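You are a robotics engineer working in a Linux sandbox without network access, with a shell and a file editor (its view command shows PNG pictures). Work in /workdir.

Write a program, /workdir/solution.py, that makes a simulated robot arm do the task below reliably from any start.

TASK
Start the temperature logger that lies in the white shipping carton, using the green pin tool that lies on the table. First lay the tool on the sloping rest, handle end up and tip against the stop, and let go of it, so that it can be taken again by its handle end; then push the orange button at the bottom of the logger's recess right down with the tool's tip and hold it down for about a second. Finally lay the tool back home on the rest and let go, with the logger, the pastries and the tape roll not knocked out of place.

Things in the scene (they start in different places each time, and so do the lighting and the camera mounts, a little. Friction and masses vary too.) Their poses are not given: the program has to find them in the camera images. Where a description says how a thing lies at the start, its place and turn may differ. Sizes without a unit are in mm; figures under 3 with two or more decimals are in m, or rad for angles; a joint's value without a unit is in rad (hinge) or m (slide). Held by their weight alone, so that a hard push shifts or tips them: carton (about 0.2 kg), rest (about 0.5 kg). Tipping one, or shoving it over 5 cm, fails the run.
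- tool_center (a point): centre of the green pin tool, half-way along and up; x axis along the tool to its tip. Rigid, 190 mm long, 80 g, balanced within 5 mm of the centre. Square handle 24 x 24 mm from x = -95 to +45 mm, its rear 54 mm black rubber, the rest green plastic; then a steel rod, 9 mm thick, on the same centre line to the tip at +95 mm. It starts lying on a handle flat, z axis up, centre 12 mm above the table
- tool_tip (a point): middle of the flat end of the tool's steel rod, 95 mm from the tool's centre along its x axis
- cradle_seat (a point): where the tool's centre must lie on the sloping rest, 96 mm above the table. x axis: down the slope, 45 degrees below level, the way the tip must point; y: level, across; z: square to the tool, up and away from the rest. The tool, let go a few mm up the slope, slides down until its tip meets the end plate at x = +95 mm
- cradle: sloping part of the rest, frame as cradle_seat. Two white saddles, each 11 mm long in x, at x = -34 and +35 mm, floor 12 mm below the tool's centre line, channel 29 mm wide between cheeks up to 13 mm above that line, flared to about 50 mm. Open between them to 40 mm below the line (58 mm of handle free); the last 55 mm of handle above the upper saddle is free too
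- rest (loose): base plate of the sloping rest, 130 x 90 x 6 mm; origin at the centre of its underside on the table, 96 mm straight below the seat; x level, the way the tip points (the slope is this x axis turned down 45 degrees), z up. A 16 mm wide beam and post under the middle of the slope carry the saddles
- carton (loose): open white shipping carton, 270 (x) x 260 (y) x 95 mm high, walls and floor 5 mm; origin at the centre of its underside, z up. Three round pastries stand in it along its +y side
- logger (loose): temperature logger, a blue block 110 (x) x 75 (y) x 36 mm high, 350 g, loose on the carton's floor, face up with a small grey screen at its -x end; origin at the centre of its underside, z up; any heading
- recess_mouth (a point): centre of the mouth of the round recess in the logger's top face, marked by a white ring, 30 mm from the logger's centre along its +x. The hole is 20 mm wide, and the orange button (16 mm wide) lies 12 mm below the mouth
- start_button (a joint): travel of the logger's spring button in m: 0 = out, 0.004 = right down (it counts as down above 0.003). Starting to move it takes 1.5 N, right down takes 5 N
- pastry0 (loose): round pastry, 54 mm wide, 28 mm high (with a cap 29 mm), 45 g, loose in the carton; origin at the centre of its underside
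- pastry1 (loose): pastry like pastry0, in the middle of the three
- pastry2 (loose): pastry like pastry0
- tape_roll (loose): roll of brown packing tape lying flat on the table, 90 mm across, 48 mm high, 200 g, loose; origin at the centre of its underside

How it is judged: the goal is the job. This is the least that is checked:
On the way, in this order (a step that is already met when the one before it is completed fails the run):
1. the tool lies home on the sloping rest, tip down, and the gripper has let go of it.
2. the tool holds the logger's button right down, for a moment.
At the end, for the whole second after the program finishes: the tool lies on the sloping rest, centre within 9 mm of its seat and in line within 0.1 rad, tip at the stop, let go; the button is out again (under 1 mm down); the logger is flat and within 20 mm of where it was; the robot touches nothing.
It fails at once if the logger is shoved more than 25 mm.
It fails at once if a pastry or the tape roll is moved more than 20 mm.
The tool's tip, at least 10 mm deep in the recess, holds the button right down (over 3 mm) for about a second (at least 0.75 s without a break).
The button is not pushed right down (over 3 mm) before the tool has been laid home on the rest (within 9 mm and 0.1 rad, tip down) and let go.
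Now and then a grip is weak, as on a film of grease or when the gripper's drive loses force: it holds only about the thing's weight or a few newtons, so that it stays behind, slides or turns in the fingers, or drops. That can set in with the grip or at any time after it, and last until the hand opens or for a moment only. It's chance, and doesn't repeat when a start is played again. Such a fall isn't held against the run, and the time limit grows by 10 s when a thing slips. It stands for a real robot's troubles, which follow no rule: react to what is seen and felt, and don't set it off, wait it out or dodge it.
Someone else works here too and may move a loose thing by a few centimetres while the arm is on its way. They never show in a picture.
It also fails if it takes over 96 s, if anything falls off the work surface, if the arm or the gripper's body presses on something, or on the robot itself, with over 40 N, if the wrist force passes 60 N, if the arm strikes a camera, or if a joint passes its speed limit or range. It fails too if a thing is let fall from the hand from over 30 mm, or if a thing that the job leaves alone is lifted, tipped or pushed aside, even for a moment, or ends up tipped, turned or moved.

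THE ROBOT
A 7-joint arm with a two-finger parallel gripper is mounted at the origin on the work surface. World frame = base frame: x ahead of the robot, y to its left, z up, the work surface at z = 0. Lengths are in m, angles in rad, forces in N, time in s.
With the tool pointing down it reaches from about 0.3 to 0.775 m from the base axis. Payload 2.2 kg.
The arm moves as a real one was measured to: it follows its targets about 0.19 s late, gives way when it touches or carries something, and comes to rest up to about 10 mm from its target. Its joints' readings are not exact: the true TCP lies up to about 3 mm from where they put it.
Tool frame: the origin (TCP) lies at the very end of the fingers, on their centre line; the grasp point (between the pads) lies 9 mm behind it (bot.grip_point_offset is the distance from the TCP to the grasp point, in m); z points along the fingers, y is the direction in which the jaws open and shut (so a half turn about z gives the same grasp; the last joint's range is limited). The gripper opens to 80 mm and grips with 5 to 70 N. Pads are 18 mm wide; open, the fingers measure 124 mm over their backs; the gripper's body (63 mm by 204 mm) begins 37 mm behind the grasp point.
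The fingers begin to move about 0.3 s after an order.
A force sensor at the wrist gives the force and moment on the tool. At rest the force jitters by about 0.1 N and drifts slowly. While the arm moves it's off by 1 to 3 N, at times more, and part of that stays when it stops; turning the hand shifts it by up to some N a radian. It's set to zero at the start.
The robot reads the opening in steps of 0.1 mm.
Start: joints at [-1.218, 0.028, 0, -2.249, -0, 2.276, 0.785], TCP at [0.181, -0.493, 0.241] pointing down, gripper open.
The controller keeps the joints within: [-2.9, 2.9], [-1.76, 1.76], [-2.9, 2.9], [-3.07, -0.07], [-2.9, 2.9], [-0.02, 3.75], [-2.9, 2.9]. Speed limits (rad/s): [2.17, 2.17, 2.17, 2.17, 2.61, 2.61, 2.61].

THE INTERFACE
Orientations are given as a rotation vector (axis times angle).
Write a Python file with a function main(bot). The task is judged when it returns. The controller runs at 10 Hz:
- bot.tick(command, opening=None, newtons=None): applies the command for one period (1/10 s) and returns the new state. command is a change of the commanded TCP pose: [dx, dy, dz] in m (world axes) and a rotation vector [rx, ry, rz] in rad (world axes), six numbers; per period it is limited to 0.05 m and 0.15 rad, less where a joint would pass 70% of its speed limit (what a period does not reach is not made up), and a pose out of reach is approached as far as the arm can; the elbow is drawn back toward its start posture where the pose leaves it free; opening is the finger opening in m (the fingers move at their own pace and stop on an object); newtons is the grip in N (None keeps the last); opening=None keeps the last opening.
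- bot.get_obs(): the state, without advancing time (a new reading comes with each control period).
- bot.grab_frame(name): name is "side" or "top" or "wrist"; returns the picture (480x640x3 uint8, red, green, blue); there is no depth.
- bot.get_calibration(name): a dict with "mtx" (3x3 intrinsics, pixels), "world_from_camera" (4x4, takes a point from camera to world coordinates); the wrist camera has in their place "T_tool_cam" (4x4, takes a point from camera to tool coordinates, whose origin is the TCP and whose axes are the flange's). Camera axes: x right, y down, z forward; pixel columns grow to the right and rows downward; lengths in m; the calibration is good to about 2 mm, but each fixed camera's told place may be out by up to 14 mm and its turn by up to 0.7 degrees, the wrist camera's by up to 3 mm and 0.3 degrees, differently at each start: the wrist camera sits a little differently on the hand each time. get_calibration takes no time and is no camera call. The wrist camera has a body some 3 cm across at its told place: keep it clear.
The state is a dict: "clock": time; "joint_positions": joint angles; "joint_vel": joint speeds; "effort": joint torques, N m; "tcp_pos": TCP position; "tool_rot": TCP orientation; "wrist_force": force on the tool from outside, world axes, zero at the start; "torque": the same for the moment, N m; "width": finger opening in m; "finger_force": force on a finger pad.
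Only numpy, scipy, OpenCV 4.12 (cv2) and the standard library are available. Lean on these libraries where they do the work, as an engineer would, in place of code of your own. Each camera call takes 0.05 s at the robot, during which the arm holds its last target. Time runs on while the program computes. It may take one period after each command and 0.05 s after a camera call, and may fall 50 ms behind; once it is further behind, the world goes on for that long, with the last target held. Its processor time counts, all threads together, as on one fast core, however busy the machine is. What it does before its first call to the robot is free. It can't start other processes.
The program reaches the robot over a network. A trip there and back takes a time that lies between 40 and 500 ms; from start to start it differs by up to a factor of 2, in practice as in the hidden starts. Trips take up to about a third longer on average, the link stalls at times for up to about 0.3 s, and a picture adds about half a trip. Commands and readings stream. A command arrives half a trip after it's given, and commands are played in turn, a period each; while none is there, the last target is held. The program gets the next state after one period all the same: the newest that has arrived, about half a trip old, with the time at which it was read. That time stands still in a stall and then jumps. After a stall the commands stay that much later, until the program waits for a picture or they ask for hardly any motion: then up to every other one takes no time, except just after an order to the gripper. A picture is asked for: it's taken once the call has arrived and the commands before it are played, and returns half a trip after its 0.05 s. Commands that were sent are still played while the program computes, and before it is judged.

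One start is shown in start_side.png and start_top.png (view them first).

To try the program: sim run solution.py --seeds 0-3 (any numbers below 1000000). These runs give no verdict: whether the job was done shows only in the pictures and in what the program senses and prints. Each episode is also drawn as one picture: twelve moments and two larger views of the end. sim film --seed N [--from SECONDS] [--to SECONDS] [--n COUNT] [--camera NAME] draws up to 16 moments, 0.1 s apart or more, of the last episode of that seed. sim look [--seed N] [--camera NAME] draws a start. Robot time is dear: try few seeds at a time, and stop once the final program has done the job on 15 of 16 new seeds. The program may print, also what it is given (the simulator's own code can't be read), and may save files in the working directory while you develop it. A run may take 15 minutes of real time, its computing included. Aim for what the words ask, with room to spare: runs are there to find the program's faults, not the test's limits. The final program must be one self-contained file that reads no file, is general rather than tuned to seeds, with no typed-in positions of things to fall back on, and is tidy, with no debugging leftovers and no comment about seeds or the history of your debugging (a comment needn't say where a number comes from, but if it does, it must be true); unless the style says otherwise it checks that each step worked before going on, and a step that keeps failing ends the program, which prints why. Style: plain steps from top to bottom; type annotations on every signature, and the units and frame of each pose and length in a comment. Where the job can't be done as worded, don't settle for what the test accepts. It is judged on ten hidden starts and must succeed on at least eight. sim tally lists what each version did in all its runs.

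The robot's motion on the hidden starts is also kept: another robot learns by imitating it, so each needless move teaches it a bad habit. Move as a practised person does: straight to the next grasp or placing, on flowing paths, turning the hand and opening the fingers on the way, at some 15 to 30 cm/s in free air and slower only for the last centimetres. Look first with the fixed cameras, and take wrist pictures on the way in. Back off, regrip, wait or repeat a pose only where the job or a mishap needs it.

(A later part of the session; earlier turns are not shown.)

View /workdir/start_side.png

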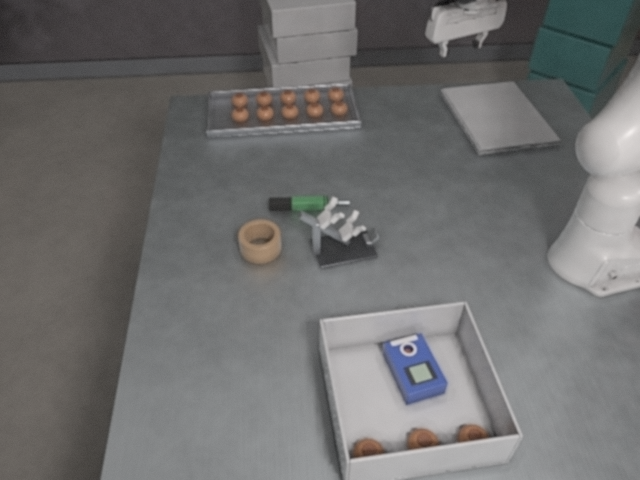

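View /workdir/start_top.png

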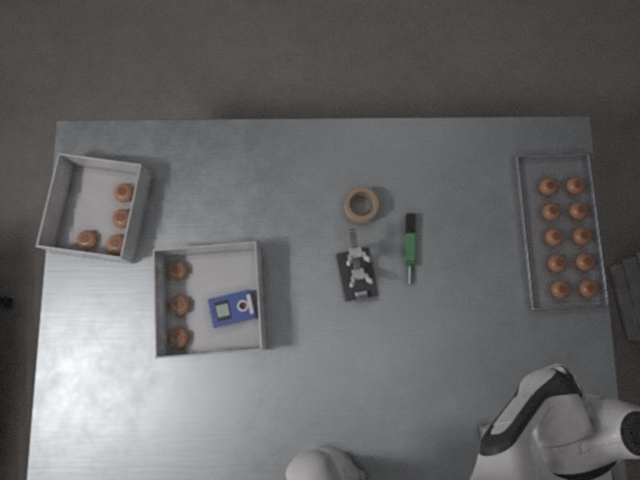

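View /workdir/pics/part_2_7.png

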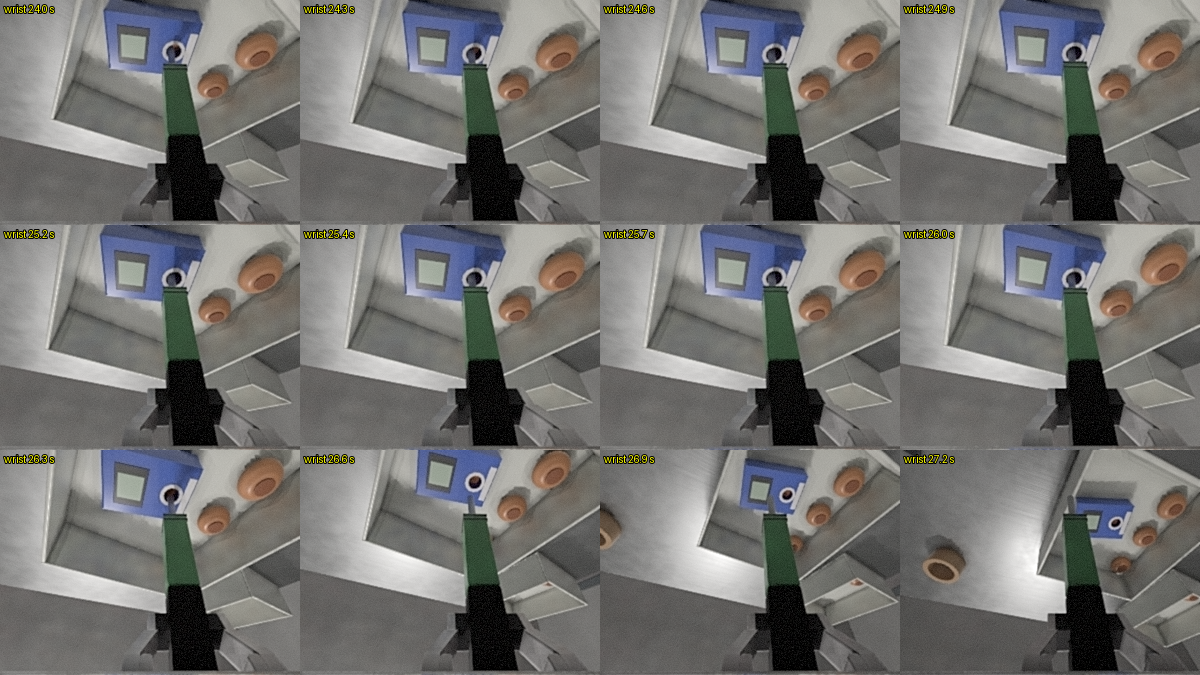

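```bash
cd /workdir && cat > an8.py <<'E'
import pickle,glob,sys,numpy as np,solution as S
from scipy.optimize import nnls
np.set_printoptions(precision=1,suppress=True,linewidth=200,sign=' ',floatmode='fixed')
tip=np.array([.0825,0,.134])
def jac(q):
    H=S.hand_pose(q);J=[]
    for i in range(7):
        H2=S.hand_pose(q+np.eye(7)[i]*1e-5);J.append(np.r_[S.apply(H2,tip)-S.apply(H,tip),S.turn_between(H,H2)]/1e-5)
    return np.array(J).T
def cmd(g,tr):
    T=g.copy();T[:3,:3]=S.Rotation.from_rotvec(tr[3:]).as_matrix()@T[:3,:3];T[:3,3]+=tr[:3];return T
if __name__=='__main__':
  for f in sorted(glob.glob('data/r*.pkl'))[int(sys.argv[1]):]:
    d=pickle.load(open(f,'rb'));ev=d['extra'][0];G=d['extra'][1];L=d['log']
    I=[i for i,n in ev if n=='press_button']
    if not I:continue
    i=I[-1];e=[a for a,n in ev if a>i and n in('lay_on_rest','carry_to_rest')][0]
    P=np.array([S.apply(S.hand_pose(l[3]['joint_positions']),tip) for l in L]);F=np.array([l[3]['wrist_force'] for l in L]);F=F-F[i+3:i+8].mean(0)
    aim=S.apply(G[e-4][0],tip);R=S.pose(yaw=np.arctan2(aim[1],aim[0]))[:3,:3];p=(P-[*aim[:2],P[e-2,2]])@R*1e3;F=F@R
    c=i+np.argmax(p[i:,2]<4.5);m=i+np.argmax(p[i:,2]<16);x=e+np.argmax(p[e:,2]>8);y=e+np.argmax(p[e:,2]>16)
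    print(f[12:-4],'r %.2f'%np.hypot(*aim[:2]),'mouth',p[m,:2],'contact',p[c,:2],'hold',p[e-2,:2],'F',F[e-6:e-1].mean(0),'half',p[x,:2],'exit',p[y,:2],'t>5.3N %.1f'%(.1*(F[i:e+6,2]>5.3).sum()))
E
python an8.py 0
```

```text
7792.2 r 0.61 mouth [-0.3 -0.5] contact [-0.8  0.0] hold [ 5.1 -0.8] F [-3.1 -0.2  8.3] half [ 9.1  3.9] exit [ 9.1  3.9] t>5.3N 1.8
8159.5 r 0.58 mouth [ 1.5 -0.8] contact [-0.3 -0.3] hold [ 3.1 -1.4] F [-2.7 -0.4 10.2] half [ 9.6  2.6] exit [ 11.6   4.5] t>5.3N 1.3
8161.3 r 0.56 mouth [-1.0 -0.8] contact [ 0.9 -0.3] hold [ 6.1 -0.6] F [-3.3 -0.2  8.7] half [ 14.3   2.7] exit [ 17.5   5.1] t>5.3N 1.2
8761.5 r 0.58 mouth [ 1.5 -0.1] contact [ 0.9 -0.0] hold [ 4.9  0.3] F [-2.9 -0.4  9.7] half [ 10.9   1.8] exit [ 11.6   2.9] t>5.3N 1.3
8764.0 r 0.59 mouth [ 3.3  1.4] contact [ 1.8 -0.7] hold [ 5.2 -0.5] F [-2.2 -0.0  8.7] half [ 10.6   0.6] exit [ 11.4   0.8] t>5.3N 1.1
8764.4 r 0.60 mouth [ 2.8 -1.0] contact [ 0.6 -0.5] hold [ 4.2  0.2] F [-2.9 -0.8  8.5] half [ 10.8   1.5] exit [ 11.6   1.7] t>5.3N 1.3
8765.1 r 0.69 mouth [ 1.6 -1.2] contact [-0.3  0.4] hold [ 4.0  1.0] F [-2.3 -0.2  8.5] half [ 9.4  1.4] exit [ 11.0   0.8] t>5.3N 1.3
8909.4 r 0.56 mouth [ 2.7 -0.1] contact [ 1.7 -0.1] hold [ 5.9  0.1] F [-2.9 -0.3  9.4] half [ 11.8   0.6] exit [ 12.2   0.2] t>5.3N 1.1
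8909.6 r 0.58 mouth [ 0.7 -2.0] contact [ 1.5 -0.7] hold [ 6.1 -0.6] F [-3.3  0.1  8.9] half [15.8 -1.3] exit [16.9 -1.2] t>5.3N 1.1
8913.0 r 0.55 mouth [ 0.5  1.0] contact [ 1.7  1.2] hold [ 6.6  1.5] F [-2.4  0.1  8.9] half [ 14.8   2.4] exit [ 15.5   2.0] t>5.3N 1.1
8959.9 r 0.50 mouth [-5.0  2.6] contact [-2.3 -0.9] hold [ 2.1 -0.4] F [-2.6 -0.3  8.2] half [ 9.1  0.2] exit [ 10.3   1.4] t>5.3N 1.1
9545.7 r 0.52 mouth [ 1.0  1.5] contact [ 1.7 -4.1] hold [ 8.1 -3.8] F [-4.3  0.4 10.8] half [16.8 -2.0] exit [17.6 -2.1] t>5.3N 1.2
9546.7 r 0.50 mouth [-1.3 -3.2] contact [-3.5 -3.1] hold [ 8.1 -1.2] F [-3.0 -1.0  9.0] half [ 18.8   4.4] exit [21.6 -1.0] t>5.3N 1.1
9547.3 r 0.49 mouth [ 3.1  3.4] contact [ 2.5  1.8] hold [ 8.2  0.9] F [-2.4  0.6  9.1] half [13.3 -0.2] exit [ 13.9   0.4] t>5.3N 1.1
9547.8 r 0.55 mouth [ 3.4 -1.0] contact [ 0.5 -0.2] hold [ 5.2  0.0] F [-3.3  0.1  9.9] half [ 9.8  0.1] exit [ 10.6   0.8] t>5.3N 1.2
9662.9 r 0.48 mouth [ 0.9  5.0] contact [ 2.1  0.2] hold [11.9 -1.1] F [-0.2  0.4  8.4] half [ 12.2   0.4] exit [12.2 -0.6] t>5.3N 1.2
9685.0 r 0.53 mouth [-0.3  0.4] contact [ 1.3 -3.4] hold [ 6.4 -3.0] F [-2.7 -0.3  8.8] half [14.3 -0.1] exit [15.4 -0.7] t>5.3N 1.2
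9712.2 r 0.55 mouth [ 3.5 -0.4] contact [-0.2  0.2] hold [ 4.7  0.3] F [-3.4  0.4  9.4] half [ 10.8   0.7] exit [ 11.4   1.6] t>5.3N 1.2
9776.6 r 0.55 mouth [ 0.6  0.8] contact [ 1.3  1.2] hold [ 6.9  1.6] F [-2.3  0.1  8.9] half [ 15.5   2.8] exit [ 16.9   2.5] t>5.3N 1.3
```

```bash
cd /workdir && cat > an9.py <<'E'
import pickle,glob,sys,numpy as np,solution as S
from an8 import jac,cmd,tip
np.set_printoptions(precision=1,suppress=True,linewidth=220,sign=' ',floatmode='fixed')
def load(f):
    d=pickle.load(open(f,'rb'));ev=d['extra'][0];G=d['extra'][1];L=d['log']
    I=[i for i,n in ev if n=='press_button']
    if not I:return
    i=I[-1];e=[a for a,n in ev if a>i and n in('lay_on_rest','carry_to_rest')][0];out=[];F0=np.mean([l[3]['wrist_force'] for l in L[i+3:i+8]],0)
    for j in range(i-12,e+12):
        o=L[j][3];q=o['joint_positions'];C=cmd(*G[j]);qc=q.copy()
        for _ in range(3):
            H=S.hand_pose(qc);J=jac(qc);dq=np.linalg.solve(np.delete(J,2,1),np.r_[S.apply(C,tip)-S.apply(H,tip),S.turn_between(H,C)]);qc+=np.insert(dq,2,0)
        out.append((o['clock'],q,qc,jac(q)[:3].T@(o['wrist_force']-F0),o['wrist_force']-F0,j-e))
    return [np.array(x) for x in zip(*out)]
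if __name__=='__main__':
  for n in sys.argv[1:]:
    t,q,qc,tau,F,k=load(sorted(glob.glob('data/r*.pkl'))[-int(n)]);print(q[20].round(2).tolist())
    for j in range(4,len(t)):print(k[j],'dq',(q[j]-q[j-1])[[1,3,5]]*1e3,'e',(qc[j-4]-q[j])[[1,3,5]]*1e3,'tau',tau[j][[1,3,5]],'| dq',(q[j]-q[j-1])[[0,4,6]]*1e3,'e',(qc[j-4]-q[j])[[0,4,6]]*1e3)
E
python an9.py 1 8
```

```text
[0.24, 0.05, 0.05, -2.54, -0.07, 3.12, -2.3]
-40 dq [-0.0  0.0  4.0] e [-24.0 -22.3  11.1] tau [ 0.1 -0.0  0.0] | dq [ 2.4 -0.0 -1.7] e [ -4.2  37.0 -33.5]
-39 dq [ 1.8 -0.0  9.4] e [-25.1 -21.7   4.9] tau [-0.2  0.2  0.1] | dq [ 4.5  0.0 -2.1] e [ -8.7  39.9 -35.8]
-38 dq [ 11.5   0.2  19.4] e [-27.8 -16.8  -5.5] tau [-0.3  0.3  0.1] | dq [ 4.6 -0.0 -1.3] e [ -7.3  38.5 -37.4]
-37 dq [ 25.4   4.1  26.6] e [-28.6  -7.4 -17.4] tau [-0.4  0.6  0.3] | dq [ 4.2  0.0 -0.6] e [ -9.0  36.4 -38.4]
-36 dq [ 36.1   8.7  29.1] e [-24.9   3.0 -22.3] tau [-0.4  1.1  0.6] | dq [ 3.4 -0.0 -0.2] e [ -7.7  28.7 -35.8]
-35 dq [ 43.5  10.0  31.7] e [-21.9  12.1 -24.0] tau [ 0.5 -0.6 -0.3] | dq [ 2.9 -0.0 -0.1] e [ -5.0  17.6 -30.4]
-34 dq [ 34.6   6.2  25.1] e [-13.5  18.5 -18.1] tau [ 0.5 -0.1  0.0] | dq [ 2.0 -1.5 -0.0] e [ -4.5   8.3 -24.7]
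-33 dq [ 29.3   4.4  21.1] e [ -9.5  18.2 -11.6] tau [-0.2  0.4  0.2] | dq [ 1.8 -6.2  0.0] e [ -7.4   4.8 -18.8]
-32 dq [ 20.4   3.7  13.4] e [-2.7 15.0 -0.5] tau [-0.3  0.5  0.2] | dq [ 2.0 -7.2 -0.0] e [-12.0  -1.5  -9.5]
-31 dq [ 0.0  0.0  0.0] e [ 17.4  15.8  17.0] tau [-0.3  0.5  0.2] | dq [ 0.0  0.0  0.0] e [-13.6 -17.3   2.0]
-30 dq [ 27.9  20.2   8.6] e [ 0.7 -2.1 16.0] tau [ 0.0  0.1  0.1] | dq [ 18.1 -36.3  10.1] e [-31.7   5.3   1.8]
-29 dq [ 0.5  0.5  0.0] e [  5.0   0.9  16.3] tau [-0.0  0.1  0.1] | dq [ 1.0 -1.2  0.9] e [-30.2  -4.1   8.4]
-28 dq [ 0.4  0.1  0.0] e [  7.3   5.3  14.1] tau [-0.1  0.1  0.0] | dq [ 1.4 -0.6  0.5] e [-28.5 -14.9  16.5]
-27 dq [ 1.7  0.0  0.0] e [  9.4  10.5  12.5] tau [-0.1  0.2  0.1] | dq [ 4.9 -9.9 10.4] e [-35.7 -23.4  21.3]
-26 dq [ 4.0  0.0  2.5] e [  5.8  10.4  10.7] tau [ 0.2 -0.3 -0.1] | dq [  7.1 -14.1  15.6] e [-16.1  -1.2  -0.6]
-25 dq [ 6.8 -0.0  6.4] e [  4.7  10.5   9.4] tau [ 0.0 -0.1 -0.1] | dq [  9.0 -16.0  17.9] e [-25.7  -4.3   2.0]
-24 dq [ 8.1  0.0  8.1] e [  3.8  10.3   8.3] tau [-0.1  0.2  0.1] | dq [  9.5 -14.5  16.3] e [-35.6 -11.2   8.2]
-23 dq [ 9.1 -0.0  9.4] e [  3.4  10.2   7.5] tau [-0.4  0.2  0.1] | dq [ 10.2 -13.0  14.7] e [-42.1 -21.1  17.2]
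-22 dq [11.1 -0.0 11.6] e [  1.7  10.3   5.5] tau [-0.2  0.4  0.2] | dq [ 12.1 -12.2  14.0] e [-48.8 -31.9  26.6]
-21 dq [ 7.7  0.0  8.1] e [  3.9  10.6   7.6] tau [-0.2  0.2  0.1] | dq [ 8.0 -6.2  7.2] e [-49.8 -47.5  41.1]
-20 dq [ 12.7   0.0  13.5] e [  0.9  11.2   4.1] tau [-0.0  0.1  0.0] | dq [11.9 -6.3  7.2] e [-54.5 -61.2  53.0]
-19 dq [ 9.9 -0.0 10.3] e [  1.2  11.7   4.4] tau [-0.2  0.4  0.2] | dq [ 7.1 -1.4  1.7] e [-53.8 -78.0  68.0]
-18 dq [ 8.8  0.0  8.9] e [  2.7  11.9   6.4] tau [ 0.4 -0.5 -0.2] | dq [ 4.2 -0.0  0.0] e [-47.5 -90.3  78.9]
-17 dq [ 6.6  0.0  6.4] e [  5.3  12.1   9.8] tau [ 0.2 -0.2 -0.1] | dq [ 1.0  0.0  0.0] e [ -42.5 -102.3   88.4]
-16 dq [ 4.2 -0.0  3.9] e [  7.6  11.0  13.7] tau [ 0.0  0.1  0.1] | dq [-0.0 -0.0 -0.0] e [-27.5 -87.2  75.4]
-15 dq [ 2.5 -0.0  4.8] e [  8.0   9.5  13.3] tau [-0.7  0.4  0.2] | dq [ 0.0  0.0  0.0] e [-15.5 -60.7  52.1]
-14 dq [ 2.8  0.0  4.7] e [  5.5   7.8  10.5] tau [-1.0  0.5  0.2] | dq [ 1.9 -0.0  0.0] e [ -7.4 -28.7  24.0]
-13 dq [ 4.2  0.0  5.9] e [  9.2   7.6  12.8] tau [-1.4  0.8  0.3] | dq [ 4.4  0.0 -0.0] e [-13.9 -42.4  33.8]
-12 dq [ 4.6 -0.0  6.7] e [ 13.3  10.4  13.1] tau [-2.0  1.3  0.5] | dq [ 4.7  0.0  0.0] e [ -31.0 -106.8   87.4]
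-11 dq [ 4.0 -0.0  7.7] e [ 18.9  16.7  11.0] tau [-2.9  1.6  0.6] | dq [ 4.4 -0.0  0.0] e [ -56.8 -220.6  182.1]
-10 dq [ 1.3  0.0  3.8] e [ 23.7  31.2  11.2] tau [-3.4  2.0  0.8] | dq [ 2.9 -0.0 -0.0] e [-154.7 -623.1  500.7]
-9 dq [ 1.1 -0.0  3.0] e [ 10.1 -48.7  34.7] tau [-4.1  2.3  0.9] | dq [ 2.7 -0.0  0.0] e [  31.1  139.6 -101.5]
-8 dq [ 0.8  0.0  2.3] e [ 33.6   7.8  25.0] tau [-3.8  2.2  0.9] | dq [ 1.5  0.0 -0.0] e [  39.2  255.2 -211.6]
-7 dq [ 1.1 -0.0  3.3] e [ 37.2   6.6  27.0] tau [-3.9  2.1  0.8] | dq [ 1.0 -0.0 -0.0] e [  23.4  156.5 -129.5]
-6 dq [ 0.1  0.0  0.4] e [ 39.9   6.8  29.2] tau [-4.1  2.4  1.0] | dq [ 0.1 -0.0  0.0] e [  19.3  121.2 -100.0]
-5 dq [ 0.5 -0.0  1.4] e [ 41.2   7.0  29.5] tau [-4.3  2.5  1.0] | dq [ 0.3  0.0 -0.0] e [ 17.0  98.1 -80.7]
-4 dq [ 0.1 -0.0  0.2] e [ 41.6   7.1  29.7] tau [-4.2  2.4  1.0] | dq [ 0.1 -0.0 -0.0] e [ 16.2  87.4 -71.7]
-3 dq [ 0.1 -0.0  0.2] e [ 42.5   7.0  30.5] tau [-4.3  2.4  1.0] | dq [ 0.0  0.1 -0.0] e [ 16.5  85.3 -70.0]
-2 dq [ 0.2  0.0  0.4] e [ 43.0   7.0  30.7] tau [-4.5  2.6  1.1] | dq [ 0.2  1.3  0.0] e [ 16.5  84.5 -70.4]
-1 dq [ 0.1 -0.0  0.2] e [ 43.3   6.8  31.1] tau [-4.4  2.5  1.0] | dq [ 0.2  1.8 -0.0] e [ 17.0  84.1 -71.7]
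0 dq [ 0.0  0.0  0.0] e [ 43.4   6.7  31.2] tau [-4.4  2.6  1.0] | dq [ 0.2  2.0 -0.0] e [ 16.9  82.7 -72.1]
1 dq [ 0.0  0.0  0.4] e [ 43.6   6.6  30.9] tau [-3.8  2.1  0.8] | dq [ 0.3  2.2 -0.8] e [ 17.0  82.0 -72.6]
2 dq [ 0.0  1.3  1.8] e [ 43.5   5.3  29.2] tau [-2.0  1.1  0.4] | dq [ 1.6  4.0 -0.2] e [ 15.6  79.1 -73.3]
3 dq [-0.0  3.1  0.1] e [ 205.7  746.6 -209.5] tau [-1.1  0.3  0.1] | dq [ 2.1  4.0 -1.0] e [ 1122.0  6465.2 -5486.7]
4 dq [-0.1  1.9  0.0] e [-120.9 -311.9   13.4] tau [-0.8  0.1  0.0] | dq [ 0.8  2.3 -1.3] e [ 206.4 -366.4  547.2]
5 dq [-3.3  2.0 -0.0] e [ 2.2  2.0  2.5] tau [ 0.8 -0.5 -0.2] | dq [ 0.2  2.1 -2.2] e [ -9.5 -53.8  39.3]
6 dq [-8.6  1.8 -6.6] e [-13.6  -2.1 -14.1] tau [ 0.7 -0.5 -0.2] | dq [-0.0  3.5 -4.3] e [ 10.0  41.3 -39.7]
7 dq [-27.5   6.3 -35.7] e [-26.0  -8.2 -19.4] tau [ 1.0 -0.4 -0.1] | dq [ -0.1  10.9 -10.5] e [  9.7  29.7 -31.5]
8 dq [-38.7  10.9 -51.9] e [-44.4 -26.4 -22.1] tau [-0.7  0.9  0.4] | dq [ -0.8  12.4 -11.2] e [ -17.3 -106.6   77.0]
9 dq [-60.7  19.2 -89.6] e [ -67.6 -104.9    8.5] tau [ 0.7 -0.7 -0.3] | dq [ -1.8  13.6 -13.2] e [-132.1 -688.7  568.8]
10 dq [-44.6  19.0 -80.1] e [-42.4 -32.4  -3.8] tau [-0.3  0.6  0.4] | dq [-5.9  8.0 -8.4] e [ -5.2 -55.9  33.1]
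11 dq [-33.7  26.1 -89.6] e [-21.2 -17.1   7.2] tau [ 0.2 -0.5 -0.3] | dq [-12.5   6.0  -7.8] e [  8.8  19.7 -29.5]
[0.06, -0.01, 0.19, -2.62, -0.02, 3.12, -2.33]
-41 dq [-0.0 -1.4  6.5] e [ 15.6  16.4   0.1] tau [ 0.2 -0.2 -0.1] | dq [-0.7 -8.6  1.8] e [ -21.5 -124.1   31.9]
-40 dq [ 0.3 -3.4  8.0] e [15.6 19.2 -3.2] tau [ 0.1 -0.2 -0.1] | dq [ -4.5 -22.9  14.9] e [ -19.5 -121.7   34.3]
-39 dq [ 6.6 -6.1 17.2] e [ 13.9  26.3 -12.0] tau [ 0.1  0.3  0.3] | dq [-13.7 -38.4  29.6] e [ -10.3 -124.0   38.6]
-38 dq [13.8 -4.7 20.1] e [ 14.4  33.8 -20.2] tau [-0.2  0.2  0.1] | dq [-17.0 -35.6  29.6] e [  -2.3 -138.3   50.8]
-37 dq [27.8 -4.7 31.8] e [ 11.3  41.3 -31.4] tau [ 0.5 -0.5 -0.2] | dq [-27.0 -53.8  46.5] e [  12.8 -144.4   54.5]
-36 dq [17.7 -1.6 17.8] e [ 24.1  45.4 -24.1] tau [ 0.8 -1.0 -0.4] | dq [-15.4 -31.7  27.9] e [  14.2 -184.2   88.0]
-35 dq [ 0.0  0.0  0.0] e [ 54.8  47.9   1.0] tau [ 0.8 -1.0 -0.4] | dq [ 0.0  0.0  0.0] e [  -3.9 -262.1  156.1]
-34 dq [ 0.0  0.0  0.0] e [ 84.1  51.3  23.6] tau [ 0.8 -1.0 -0.4] | dq [ 0.0  0.0  0.0] e [ -24.9 -339.4  224.5]
-33 dq [85.1 -0.9 73.5] e [ 25.4  56.3 -30.5] tau [ 0.4 -0.3 -0.1] | dq [ -58.4 -140.5  124.8] e [   6.1 -268.4  161.0]
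-32 dq [ 6.1  0.0  4.5] e [ 39.5  60.7 -21.5] tau [ 0.1 -0.2 -0.1] | dq [-2.9 -9.0  7.7] e [  -8.7 -310.2  198.0]
-31 dq [ 7.0  0.0  7.0] e [ 43.6  64.2 -22.8] tau [-0.0  0.0  0.0] | dq [ -1.2 -28.5  27.9] e [ -10.0 -304.8  191.5]
-30 dq [ 0.0 -0.0  0.1] e [ 46.4  64.6 -20.6] tau [-0.0  0.0  0.0] | dq [ 0.0 -0.0  0.0] e [ -11.7 -314.2  199.3]
-29 dq [ 0.5  0.0  0.8] e [ 46.0  64.9 -21.6] tau [ 0.1 -0.2 -0.1] | dq [ 2.9  2.9  0.0] e [ -53.0 -319.1  200.8]
-28 dq [ 2.9  0.5  2.8] e [ 45.2  65.7 -23.9] tau [-0.1  0.1  0.1] | dq [ 9.9 15.8 -6.3] e [ -59.4 -311.5  188.9]
-27 dq [ 6.2  1.2  5.2] e [ 42.0  66.1 -27.7] tau [-0.2  0.3  0.1] | dq [ 12.6  23.8 -17.1] e [ -67.2 -313.5  188.8]
-26 dq [ 7.7  1.5  6.0] e [ 41.3  66.7 -28.7] tau [ 0.3 -0.3 -0.1] | dq [ 10.2  21.9 -18.2] e [ -75.3 -324.3  197.2]
-25 dq [ 9.3  1.7  7.0] e [ 41.0  67.5 -29.3] tau [ 0.3 -0.3 -0.1] | dq [  8.5  21.0 -19.4] e [ -80.6 -340.3  211.6]
-24 dq [ 0.9  0.2  0.7] e [ 50.5  70.1 -22.4] tau [ 0.5 -0.3 -0.1] | dq [ 0.7  1.8 -1.7] e [ -75.2 -342.0  211.5]
-23 dq [ 21.2   3.8  15.7] e [ 40.4  69.2 -30.1] tau [ 0.4 -0.6 -0.3] | dq [ 10.9  30.2 -32.5] e [ -80.9 -378.0  245.4]
-22 dq [ 8.8  2.2  5.0] e [ 42.4  70.0 -27.5] tau [ 0.5 -0.5 -0.2] | dq [ 2.0  5.3 -7.3] e [ -81.1 -397.0  259.9]
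-21 dq [ 4.6  1.2  3.3] e [ 48.3  71.9 -23.5] tau [ 0.2 -0.2 -0.1] | dq [ 1.4  1.1 -2.9] e [ -83.7 -420.6  277.5]
-20 dq [ 7.4  0.4  7.7] e [ 52.3  75.6 -23.9] tau [ 0.2 -0.3 -0.2] | dq [ 3.6  0.2 -3.7] e [ -95.3 -460.2  310.1]
-19 dq [ 9.3  0.0  9.6] e [ 54.6  80.3 -26.3] tau [ 0.4 -0.5 -0.2] | dq [ 7.6  0.0 -1.2] e [-104.8 -501.1  341.8]
-18 dq [ 3.1 -0.0  3.2] e [ 62.1  86.2 -24.1] tau [ 0.1 -0.1 -0.0] | dq [ 3.7 -0.0  0.0] e [-117.3 -559.9  388.7]
-17 dq [ 0.0  0.0  0.0] e [ 70.1  91.8 -20.5] tau [ 0.1 -0.1 -0.0] | dq [ 0.0  0.0  0.0] e [-124.9 -613.8  432.4]
-16 dq [18.8 -0.0 18.6] e [ 55.3  95.2 -37.4] tau [ 0.4 -0.5 -0.2] | dq [41.4 -5.4  0.0] e [-167.4 -642.5  460.2]
-15 dq [ 3.8  0.0  4.6] e [ 52.2  96.3 -41.5] tau [ 0.4 -0.3 -0.1] | dq [20.6 -9.5  0.0] e [-181.3 -649.1  473.9]
-14 dq [ 5.6  0.0  7.0] e [ 56.0 104.0 -45.5] tau [-0.2 -0.3 -0.2] | dq [19.2 -7.2  0.5] e [-206.0 -708.3  529.7]
-13 dq [ 4.8  0.0  8.0] e [ 61.1 111.8 -50.4] tau [-0.7  0.3  0.1] | dq [10.3 -2.6  1.2] e [-223.9 -758.4  573.7]
-12 dq [ 4.9  0.0  7.2] e [ 64.0 114.5 -49.0] tau [-1.4  0.7  0.2] | dq [ 8.4 -1.2  0.3] e [-190.3 -776.6  592.0]
-11 dq [ 4.5 -0.0  6.5] e [ 68.5 120.2 -49.7] tau [-1.7  0.5  0.1] | dq [ 5.7 -0.1  0.0] e [-178.0 -811.6  623.7]
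-10 dq [ 3.5  0.0  7.5] e [ 74.3 126.8 -51.5] tau [-3.1  1.6  0.6] | dq [ 4.3 -0.0  0.0] e [-167.7 -854.5  661.8]
-9 dq [ 1.7  0.0  4.6] e [ 82.3 135.8 -52.0] tau [-3.5  1.7  0.7] | dq [ 3.5 -0.0  0.0] e [-171.7 -919.7  718.2]
-8 dq [ 1.7 -0.0  4.5] e [ 89.2 144.3 -52.2] tau [-3.8  1.7  0.6] | dq [ 3.4  0.0  0.0] e [ -182.1 -1005.6   791.1]
-7 dq [ 1.3  0.0  3.5] e [ 87.5 135.6 -45.4] tau [-4.3  1.9  0.7] | dq [ 2.0 -0.0  0.0] e [ -203.8 -1122.6   885.9]
-6 dq [ 0.8 -0.0  2.2] e [-277.2 -303.5  -61.9] tau [-4.4  1.9  0.7] | dq [ 1.2  0.0 -0.0] e [ 356.7  973.6 -665.9]
-5 dq [ 0.2 -0.0  0.7] e [-3816.6 -3839.6    15.3] tau [-4.5  2.0  0.7] | dq [ 0.5  0.0  0.0] e [ 2950.7 -8772.9 11750.1]
-4 dq [ 0.1  0.0  0.2] e [ 370.0  365.5   97.0] tau [-4.4  1.8  0.7] | dq [ 0.2 -0.0 -0.0] e [  698.5 -2068.2  2673.2]
-3 dq [-0.0 -0.0  0.0] e [-3056.6  -623.8 -2879.7] tau [-4.4  1.8  0.7] | dq [ 0.0  0.0  0.0] e [-10462.4 -17077.8   6663.0]
-2 dq [-0.0 -0.0 -0.0] e [-595.5 -247.1 -411.6] tau [-4.3  1.8  0.6] | dq [ 0.0 -0.0 -0.0] e [-2424.7 -8823.5  6332.6]
-1 dq [ 0.0 -0.0  0.0] e [  677.6 -1487.2  2778.1] tau [-4.5  2.0  0.7] | dq [-0.0 -0.0  0.0] e [-16458.8 -15454.7  -1025.5]
0 dq [-0.0  0.0  0.0] e [  -92.9 -1059.2  1686.7] tau [-4.3  1.9  0.7] | dq [ 0.0 -0.0 -0.0] e [-10547.9 -12909.5   2370.2]
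1 dq [-0.0  0.1  0.0] e [    9.0 -1145.1  1671.0] tau [-4.1  1.5  0.5] | dq [ 0.0  0.0  0.0] e [-10214.3 -12041.0   1815.3]
2 dq [ 0.0  1.7  0.0] e [  136.2 -1259.9  1757.7] tau [-1.7  0.5  0.2] | dq [-12.5  -2.8  -0.0] e [-10361.9 -11441.6   1040.3]
3 dq [ 0.0  3.3  0.0] e [ 200.5 -209.9 -353.3] tau [-1.3  0.3  0.1] | dq [-26.0  -5.0  -0.0] e [ -2300.4 -10182.0   7804.6]
4 dq [-0.0  2.4  0.0] e [ 127.2 -239.1 -357.9] tau [-0.5 -0.3 -0.2] | dq [-23.7  -2.1   0.0] e [ -2290.4 -10167.2   7774.1]
5 dq [-1.4  2.1 -0.0] e [-133.0 -335.8 -382.2] tau [ 0.9 -1.2 -0.6] | dq [-24.9  -0.0  -0.0] e [ -2285.3 -10057.2   7638.6]
6 dq [-7.9  3.2 -7.6] e [-798.5 -601.6 -723.9] tau [ 1.5 -1.3 -0.6] | dq [-46.7   8.2  -5.7] e [ -2860.9 -10752.9   7780.3]
7 dq [-23.3   6.3 -33.2] e [-3144.8  -854.3 -2372.1] tau [ 1.1 -1.1 -0.5] | dq [-47.8  46.5 -35.9] e [-1842.7 -9834.2  7902.2]
8 dq [-46.2  14.8 -61.3] e [-7451.1 -1430.2 -6099.6] tau [-0.1 -0.1 -0.1] | dq [-24.1  51.2 -41.8] e [ -3863.3 -12345.6   8292.9]
9 dq [-55.4  17.6 -78.8] e [ 282.2  507.1  299.4] tau [-0.4  0.1  0.0] | dq [ -2.8  22.8 -16.2] e [  -24.7 -3608.6  3378.2]
10 dq [-55.4  18.7 -89.4] e [ -6.7  12.9 -26.3] tau [-0.3  0.7  0.3] | dq [-3.5  3.2 -0.8] e [  73.0 -140.5   44.1]
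11 dq [-40.9  18.3 -85.6] e [  9.8  27.4 -21.6] tau [-0.2  0.5  0.3] | dq [-5.5 -0.0 -0.0] e [   2.2 -143.0   43.7]
```

```bash
cd /workdir && cat > an10.py <<'E'
import pickle,glob,sys,numpy as np,solution as S
from an8 import jac,cmd,tip
np.set_printoptions(precision=1,suppress=True,linewidth=220,sign=' ',floatmode='fixed')
for f in sorted(glob.glob('data/r*.pkl'))[5:]:
    d=pickle.load(open(f,'rb'));ev=d['extra'][0];G=d['extra'][1];L=d['log']
    i=[i for i,n in ev if n=='press_button'][-1];e=[a for a,n in ev if a>i and n in('lay_on_rest','carry_to_rest')][0]
    F0=np.mean([l[3]['wrist_force'] for l in L[i+3:i+8]],0);aim=S.apply(G[e-4][0],tip);R=S.pose(yaw=np.arctan2(aim[1],aim[0]))[:3,:3]
    def err(j,lag):
        H=S.hand_pose(L[j][3]['joint_positions']);C=cmd(*G[j-lag]);return np.r_[((S.apply(H,tip)-S.apply(C,tip))@R*1e3)[[0,2]],np.degrees(S.turn_between(C,H)@R)[1]]
    P=np.array([S.apply(S.hand_pose(l[3]['joint_positions']),tip) for l in L]);z=(P[:,2]-P[e-2,2])*1e3
    m=i+np.argmax(z[i:]<10);y=e+np.argmax(z[e:]>12)
    q=L[e-2][3]['joint_positions'];J=jac(q);H=S.hand_pose(q);r=S.apply(H,np.array([0,0,-.112]))-S.apply(H,tip)
    Jf=J.copy();Jf[:3]+=np.cross(J[3:].T,r).T
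    K=np.diag([40,30,50,25,35,25,10.])+Jf.T@np.diag([750]*3+[15]*3)@Jf;C=J@np.linalg.solve(K,J[:3].T)
    F=np.mean([l[3]['wrist_force'] for l in L[e-6:e-1]],0)-F0
    def show(v):return np.r_[(v[:3]@R*1e3)[[0,2]],np.degrees(v[3:]@R)[1]]
    print(f[12:-4],'down',err(m,4),'hold',err(e-2,1),'up',err(y,4),'| hold-down',err(e-2,1)-err(m,4),'model',show(C@F),'pure',show(C@[0,0,9]),'q6 %.2f'%q[5])
E
python an10.py
```

```text
8761.5 down [-36.6  -1.1   0.9] hold [-30.2  19.0  -0.3] up [-28.3  -7.6  -0.3] | hold-down [ 6.4 20.1 -1.2] model [ 1.4 10.3 -0.6] pure [ 7.9 11.9 -1.4] q6 3.16
8764.0 down [-51.3  -5.3  -2.0] hold [-45.5  14.3  -3.0] up [-45.3   6.6  -2.9] | hold-down [ 5.9 19.7 -1.0] model [ 2.2  9.7 -0.7] pure [ 7.9 12.1 -1.4] q6 3.15
8764.4 down [-3.4 -3.4  1.0] hold [ 2.0 15.8 -0.1] up [ 4.3 -4.2 -0.3] | hold-down [ 5.4 19.1 -1.1] model [ 0.7  9.1 -0.5] pure [ 8.3 12.4 -1.5] q6 3.20
8765.1 down [-3.6 -2.9  0.9] hold [ 1.7 17.5 -0.0] up [ 3.1 -4.1 -0.1] | hold-down [ 5.3 20.4 -1.0] model [ 1.5 10.0 -0.5] pure [ 7.6 12.6 -1.4] q6 3.04
8909.4 down [-3.1 -1.3  1.0] hold [ 2.5 15.6 -0.2] up [ 3.0  4.2 -0.1] | hold-down [ 5.5 16.9 -1.2] model [ 1.4  9.9 -0.6] pure [ 8.2 11.9 -1.5] q6 3.19
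8909.6 down [-8.5 -3.0  1.0] hold [-2.8 14.6  0.1] up [ 2.2  8.7 -0.1] | hold-down [ 5.6 17.5 -1.0] model [-0.3  8.9 -0.3] pure [ 8.0 12.0 -1.4] q6 3.16
8913.0 down [-7.0 -4.2  0.8] hold [-0.9 14.5 -0.1] up [ 1.9  7.1  0.0] | hold-down [ 6.1 18.7 -1.0] model [ 2.4  9.6 -0.7] pure [ 8.5 12.1 -1.5] q6 3.22
8959.9 down [ 33.9  30.7 -15.2] hold [ 37.0  45.2 -15.9] up [ 42.3  41.1 -15.7] | hold-down [ 3.1 14.5 -0.7] model [ 1.4  7.7 -0.6] pure [ 8.0 11.1 -1.4] q6 3.16
9545.7 down [-17.8   1.7   0.1] hold [-10.4  17.1  -1.2] up [-8.8 -8.3 -0.7] | hold-down [ 7.4 15.4 -1.3] model [-0.1 10.1 -0.5] pure [ 8.6 11.9 -1.5] q6 3.24
9546.7 down [-5.9 -1.7  0.5] hold [ 6.2 14.5 -0.9] up [12.0  8.0 -0.6] | hold-down [12.1 16.2 -1.4] model [ 2.2  8.6 -0.7] pure [ 8.7 11.7 -1.5] q6 3.30
9547.3 down [-43.8   5.9   3.0] hold [-35.9  21.7   1.6] up [-37.9  11.8   2.3] | hold-down [ 7.9 15.8 -1.4] model [ 4.0  9.8 -1.0] pure [ 9.5 12.2 -1.7] q6 3.33
9547.8 down [-2.9 -1.6  1.0] hold [ 3.1 15.0 -0.3] up [ 2.5 -1.9  0.1] | hold-down [ 6.0 16.7 -1.3] model [ 1.2 10.1 -0.6] pure [ 8.5 12.0 -1.5] q6 3.22
9662.9 down [-43.8   6.4   3.0] hold [-33.6  24.2   1.1] up [-44.1   4.0   4.0] | hold-down [10.3 17.8 -1.8] model [ 7.8 10.4 -1.3] pure [ 8.8 11.4 -1.5] q6 3.25
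9685.0 down [-17.9  -1.9  -0.0] hold [-12.1  15.9  -1.0] up [-9.2 11.0 -0.6] | hold-down [ 5.8 17.9 -1.0] model [ 1.9  9.1 -0.7] pure [ 8.6 11.9 -1.5] q6 3.24
9712.2 down [-3.5 -2.2  1.0] hold [ 2.7 15.1 -0.2] up [ 4.1 -1.7 -0.2] | hold-down [ 6.2 17.2 -1.3] model [ 0.5  9.2 -0.5] pure [ 8.5 12.0 -1.5] q6 3.23
9776.6 down [-7.2 -4.3  0.9] hold [-0.7 15.2 -0.3] up [ 2.9 -7.4 -0.1] | hold-down [ 6.6 19.5 -1.1] model [ 3.0  9.9 -0.8] pure [ 8.6 12.2 -1.5] q6 3.24
```

```bash
cd /workdir && python - <<'E'
import pickle,glob,numpy as np,solution as S
np.set_printoptions(precision=2,suppress=True,linewidth=200)
for n in (6,8):
  d=pickle.load(open(sorted(glob.glob('data/r*.pkl'))[-n],'rb'));print()
  for l,(g,t) in list(zip(d['log'],d['extra'][1]))[:110:4]:
    o=l[3];print(round(o['clock'],1),S.coordinates(g),o['tcp_pos'],o['joint_positions'],(t[:3]*1e3).round())
E
```

```text

0.5 [ 0.18 -0.49  0.24 -1.21  0.    0.  ] [ 0.18 -0.49  0.24] [-1.22  0.03  0.   -2.25  0.    2.28  0.79] [0. 0. 0.]
0.9 [ 0.25 -0.48  0.23 -1.01  0.08  0.  ] [ 0.2  -0.49  0.24] [-1.21  0.03  0.02 -2.25 -0.    2.27  0.78] [-0. -0. -0.]
1.3 [ 0.34 -0.45  0.21 -0.73  0.19  0.  ] [ 0.28 -0.46  0.23] [-1.12  0.13  0.09 -2.14 -0.02  2.17  0.72] [-0. -1. -1.]
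1.7 [ 0.43 -0.43  0.19 -0.45  0.3   0.  ] [ 0.37 -0.44  0.21] [-1.    0.31  0.15 -1.92 -0.09  2.02  0.65] [-0. -2. -1.]
2.1 [ 0.53 -0.4   0.17 -0.17  0.41  0.  ] [ 0.46 -0.41  0.19] [-0.85  0.53  0.17 -1.62 -0.19  1.83  0.56] [-0. -3. -1.]
2.5 [ 0.61 -0.38  0.15  0.08  0.51  0.  ] [ 0.54 -0.39  0.17] [-0.67  0.81  0.16 -1.19 -0.29  1.58  0.42] [ 0. -4. -2.]
2.9 [ 0.62 -0.38  0.11  0.11  0.52 -0.  ] [ 0.57 -0.38  0.11] [-0.54  1.15  0.09 -0.75 -0.32  1.38  0.29] [ 2. -6. -1.]
3.7 [ 0.62 -0.38  0.1   0.11  0.52 -0.  ] [ 0.6  -0.39  0.12] [-0.49  1.27  0.02 -0.51 -0.29  1.37  0.24] [18. -3.  3.]
4.1 [ 0.6  -0.4   0.07  0.11  0.53 -0.  ] [ 0.6  -0.39  0.11] [-0.47  1.29 -0.04 -0.51 -0.24  1.37  0.21] [ 34.   5. -10.]
4.5 [ 0.58 -0.41  0.03  0.11  0.53 -0.  ] [ 0.59 -0.39  0.06] [-0.46  1.36 -0.09 -0.52 -0.22  1.45  0.18] [ 42.   4. -14.]
4.9 [ 0.56 -0.41  0.01  0.11  0.53 -0.  ] [ 0.58 -0.4   0.01] [-0.47  1.33 -0.11 -0.69 -0.22  1.6   0.18] [ 38.   1. -11.]
5.3 [ 0.56 -0.41  0.01  0.11  0.53 -0.  ] [ 0.57 -0.41  0.01] [-0.48  1.27 -0.12 -0.81 -0.21  1.65  0.18] [30.  0. -7.]
5.7 [ 0.56 -0.41  0.01  0.11  0.53 -0.  ] [ 0.56 -0.41  0.01] [-0.48  1.23 -0.12 -0.89 -0.19  1.68  0.19] [30.  1. -6.]
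6.1 [ 0.56 -0.41  0.01  0.11  0.53 -0.  ] [ 0.56 -0.41  0.01] [-0.48  1.22 -0.12 -0.9  -0.19  1.68  0.2 ] [31.  1. -7.]
6.5 [ 0.56 -0.41  0.05  0.11  0.53 -0.  ] [ 0.56 -0.41  0.01] [-0.48  1.22 -0.12 -0.9  -0.19  1.68  0.2 ] [35.  2. -8.]
6.9 [ 0.56 -0.41  0.14  0.11  0.52 -0.  ] [ 0.57 -0.41  0.06] [-0.47  1.14 -0.13 -0.92 -0.19  1.65  0.2 ] [36.  2. -8.]
7.3 [ 0.57 -0.35  0.17  0.12  0.35 -0.  ] [ 0.57 -0.4   0.16] [-0.45  0.97 -0.14 -0.98 -0.19  1.57  0.18] [35.  3. -8.]
7.7 [ 0.58 -0.28  0.17  0.14  0.11 -0.  ] [ 0.59 -0.35  0.16] [-0.42  0.77 -0.09 -1.29 -0.12  1.8   0.19] [31.  5. -9.]
8.1 [ 0.6  -0.21  0.17  0.16 -0.14 -0.  ] [ 0.6  -0.28  0.17] [-0.41  0.54 -0.01 -1.68 -0.02  2.14  0.21] [28.  6. -8.]
8.5 [ 0.6  -0.17  0.16  0.17 -0.26 -0.  ] [ 0.6  -0.2   0.17] [-0.41  0.39  0.08 -1.98  0.13  2.48  0.18] [25.  6. -6.]
9.2 [ 0.6  -0.17  0.16  0.17 -0.26  0.  ] [ 0.6  -0.17  0.16] [-0.41  0.35  0.13 -2.13  0.23  2.67  0.13] [26.  4. -6.]
9.6 [ 0.61 -0.18  0.13  0.17 -0.26  0.01] [ 0.6  -0.17  0.16] [-0.41  0.35  0.13 -2.13  0.23  2.7   0.12] [32. -0. -4.]
10.0 [ 0.63 -0.18  0.11  0.17 -0.26  0.02] [ 0.61 -0.18  0.13] [-0.41  0.43  0.12 -2.1   0.22  2.75  0.12] [37. -2. -2.]
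10.4 [ 0.63 -0.18  0.1   0.17 -0.26  0.02] [ 0.62 -0.18  0.11] [-0.4   0.5   0.12 -2.02  0.2   2.75  0.12] [40. -4. -0.]
10.8 [ 0.63 -0.18  0.1   0.17 -0.26  0.02] [ 0.63 -0.18  0.11] [-0.4   0.52  0.11 -2.    0.2   2.75  0.12] [40. -5. -7.]
11.2 [ 0.64 -0.18  0.08  0.17 -0.26  0.02] [ 0.63 -0.18  0.1 ] [-0.39  0.56  0.11 -1.98  0.2   2.75  0.13] [ 40.  -3. -11.]
11.6 [ 0.63 -0.18  0.08  0.17 -0.25  0.03] [ 0.63 -0.18  0.08] [-0.39  0.59  0.11 -1.96  0.19  2.75  0.14] [ 41.  -2. -11.]
12.0 [ 0.63 -0.18  0.08  0.17 -0.25  0.03] [ 0.63 -0.18  0.08] [-0.39  0.59  0.11 -1.96  0.19  2.75  0.14] [ 41.  -2. -11.]

0.4 [ 0.18 -0.49  0.24 -1.2  -0.    0.  ] [ 0.18 -0.49  0.24] [-1.22  0.03  0.   -2.25 -0.    2.28  0.79] [0. 0. 0.]
0.8 [ 0.22 -0.49  0.23 -0.82 -0.05  0.  ] [ 0.19 -0.49  0.24] [-1.21  0.03  0.01 -2.25  0.    2.28  0.71] [-0. -0. -0.]
1.2 [ 0.27 -0.48  0.22 -0.29 -0.12  0.  ] [ 0.24 -0.48  0.23] [-1.18  0.04  0.06 -2.27  0.03  2.38  0.29] [-0. -0. -1.]
1.6 [ 0.32 -0.47  0.21  0.24 -0.19  0.  ] [ 0.28 -0.47  0.22] [-1.16  0.09  0.11 -2.26  0.15  2.42 -0.25] [-1. -1. -2.]
2.0 [ 0.37 -0.46  0.2   0.77 -0.26  0.  ] [ 0.33 -0.46  0.21] [-1.16  0.17  0.17 -2.18  0.23  2.39 -0.77] [-0. -2. -2.]
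2.4 [ 0.42 -0.45  0.19  1.3  -0.33  0.  ] [ 0.38 -0.45  0.2 ] [-1.16  0.3   0.23 -2.01  0.24  2.22 -1.2 ] [ 0. -3. -2.]
2.8 [ 0.47 -0.44  0.17  1.83 -0.4   0.  ] [ 0.43 -0.44  0.19] [-1.12  0.48  0.28 -1.74  0.15  1.98 -1.58] [ 0. -4. -2.]
3.2 [ 0.52 -0.43  0.16  2.36 -0.47  0.  ] [ 0.48 -0.43  0.18] [-1.    0.71  0.3  -1.4  -0.02  1.7  -1.92] [ 1. -5. -3.]
3.6 [ 0.55 -0.42  0.14  2.74 -0.52  0.  ] [ 0.52 -0.41  0.16] [-0.82  1.    0.29 -0.93 -0.21  1.38 -2.28] [ 1. -6. -4.]
4.0 [ 0.55 -0.42  0.1   2.76 -0.52 -0.  ] [ 0.55 -0.42  0.12] [-0.7   1.24  0.2  -0.58 -0.24  1.29 -2.47] [  3. -10.  -0.]
4.7 [ 0.55 -0.42  0.1   2.76 -0.52 -0.  ] [ 0.55 -0.43  0.11] [-0.68  1.28  0.17 -0.51 -0.24  1.29 -2.51] [ 9. -7. -1.]
5.0 [ 0.51 -0.44  0.07  2.75 -0.52 -0.  ] [ 0.54 -0.43  0.09] [-0.68  1.25  0.14 -0.61 -0.24  1.37 -2.55] [11. -4. -5.]
5.5 [ 0.48 -0.44  0.03  2.74 -0.52 -0.  ] [ 0.5  -0.45  0.05] [-0.72  1.15  0.09 -0.89 -0.24  1.53 -2.59] [ 9. -3. -2.]
5.9 [ 0.47 -0.44  0.01  2.74 -0.52 -0.  ] [ 0.47 -0.44  0.02] [-0.73  1.09  0.06 -1.11 -0.22  1.67 -2.59] [ 7.  0. -0.]
6.2 [ 0.46 -0.44  0.01  2.74 -0.52 -0.  ] [ 0.46 -0.44  0.01] [-0.73  1.05  0.04 -1.2  -0.19  1.73 -2.59] [7. 1. 0.]
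6.7 [ 0.46 -0.44  0.01  2.74 -0.52 -0.  ] [ 0.46 -0.44  0.01] [-0.73  1.04  0.02 -1.23 -0.17  1.75 -2.59] [10. -0. -1.]
7.0 [ 0.46 -0.44  0.01  2.74 -0.52 -0.  ] [ 0.46 -0.44  0.01] [-0.71  1.03  0.01 -1.23 -0.16  1.76 -2.59] [11. -1. -1.]
7.5 [ 0.46 -0.44  0.05  2.74 -0.52 -0.  ] [ 0.46 -0.44  0.01] [-0.7   1.03 -0.01 -1.23 -0.15  1.76 -2.59] [12. -2. -2.]
7.9 [ 0.47 -0.44  0.14  2.74 -0.52 -0.  ] [ 0.47 -0.44  0.06] [-0.7   0.96 -0.02 -1.23 -0.14  1.7  -2.61] [12. -2. -2.]
8.2 [ 0.47 -0.37  0.17  2.82 -0.37 -0.  ] [ 0.48 -0.43  0.16] [-0.68  0.79 -0.02 -1.28 -0.13  1.61 -2.63] [11. -1. -2.]
8.7 [ 0.49 -0.29  0.17  2.92 -0.18 -0.  ] [ 0.49 -0.36  0.16] [-0.62  0.55  0.02 -1.65 -0.1   1.88 -2.63] [ 8.  1. -4.]
9.1 [ 0.5  -0.2   0.17  3.02  0.02 -0.  ] [ 0.5  -0.26  0.17] [-0.57  0.33  0.09 -2.02 -0.04  2.21 -2.63] [ 6.  1. -2.]
9.5 [ 0.51 -0.12  0.17  3.11  0.21 -0.  ] [ 0.51 -0.17  0.17] [-0.51  0.17  0.17 -2.29  0.06  2.5  -2.66] [ 5.  1. -1.]
9.8 [ 0.51 -0.09  0.16  3.14  0.26 -0.  ] [ 0.51 -0.1   0.17] [-0.45  0.1   0.26 -2.47  0.22  2.76 -2.74] [ 4.  1. -1.]
10.6 [ 0.51 -0.09  0.16  3.14  0.26 -0.  ] [ 0.51 -0.09  0.16] [-0.44  0.09  0.27 -2.51  0.24  2.85 -2.75] [ 7. -1. -1.]
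10.9 [ 0.52 -0.1   0.12  3.14  0.26 -0.01] [ 0.51 -0.09  0.16] [-0.42  0.11  0.24 -2.52  0.14  2.89 -2.68] [12. -2. -1.]
11.3 [ 0.53 -0.1   0.1   3.13  0.26 -0.01] [ 0.51 -0.1   0.12] [-0.35  0.22  0.16 -2.51  0.04  2.98 -2.59] [17. -1. -0.]
11.7 [ 0.53 -0.1   0.1   3.13  0.26 -0.01] [ 0.53 -0.1   0.11] [-0.34  0.28  0.15 -2.45  0.03  2.98 -2.59] [19. -3.  1.]
```

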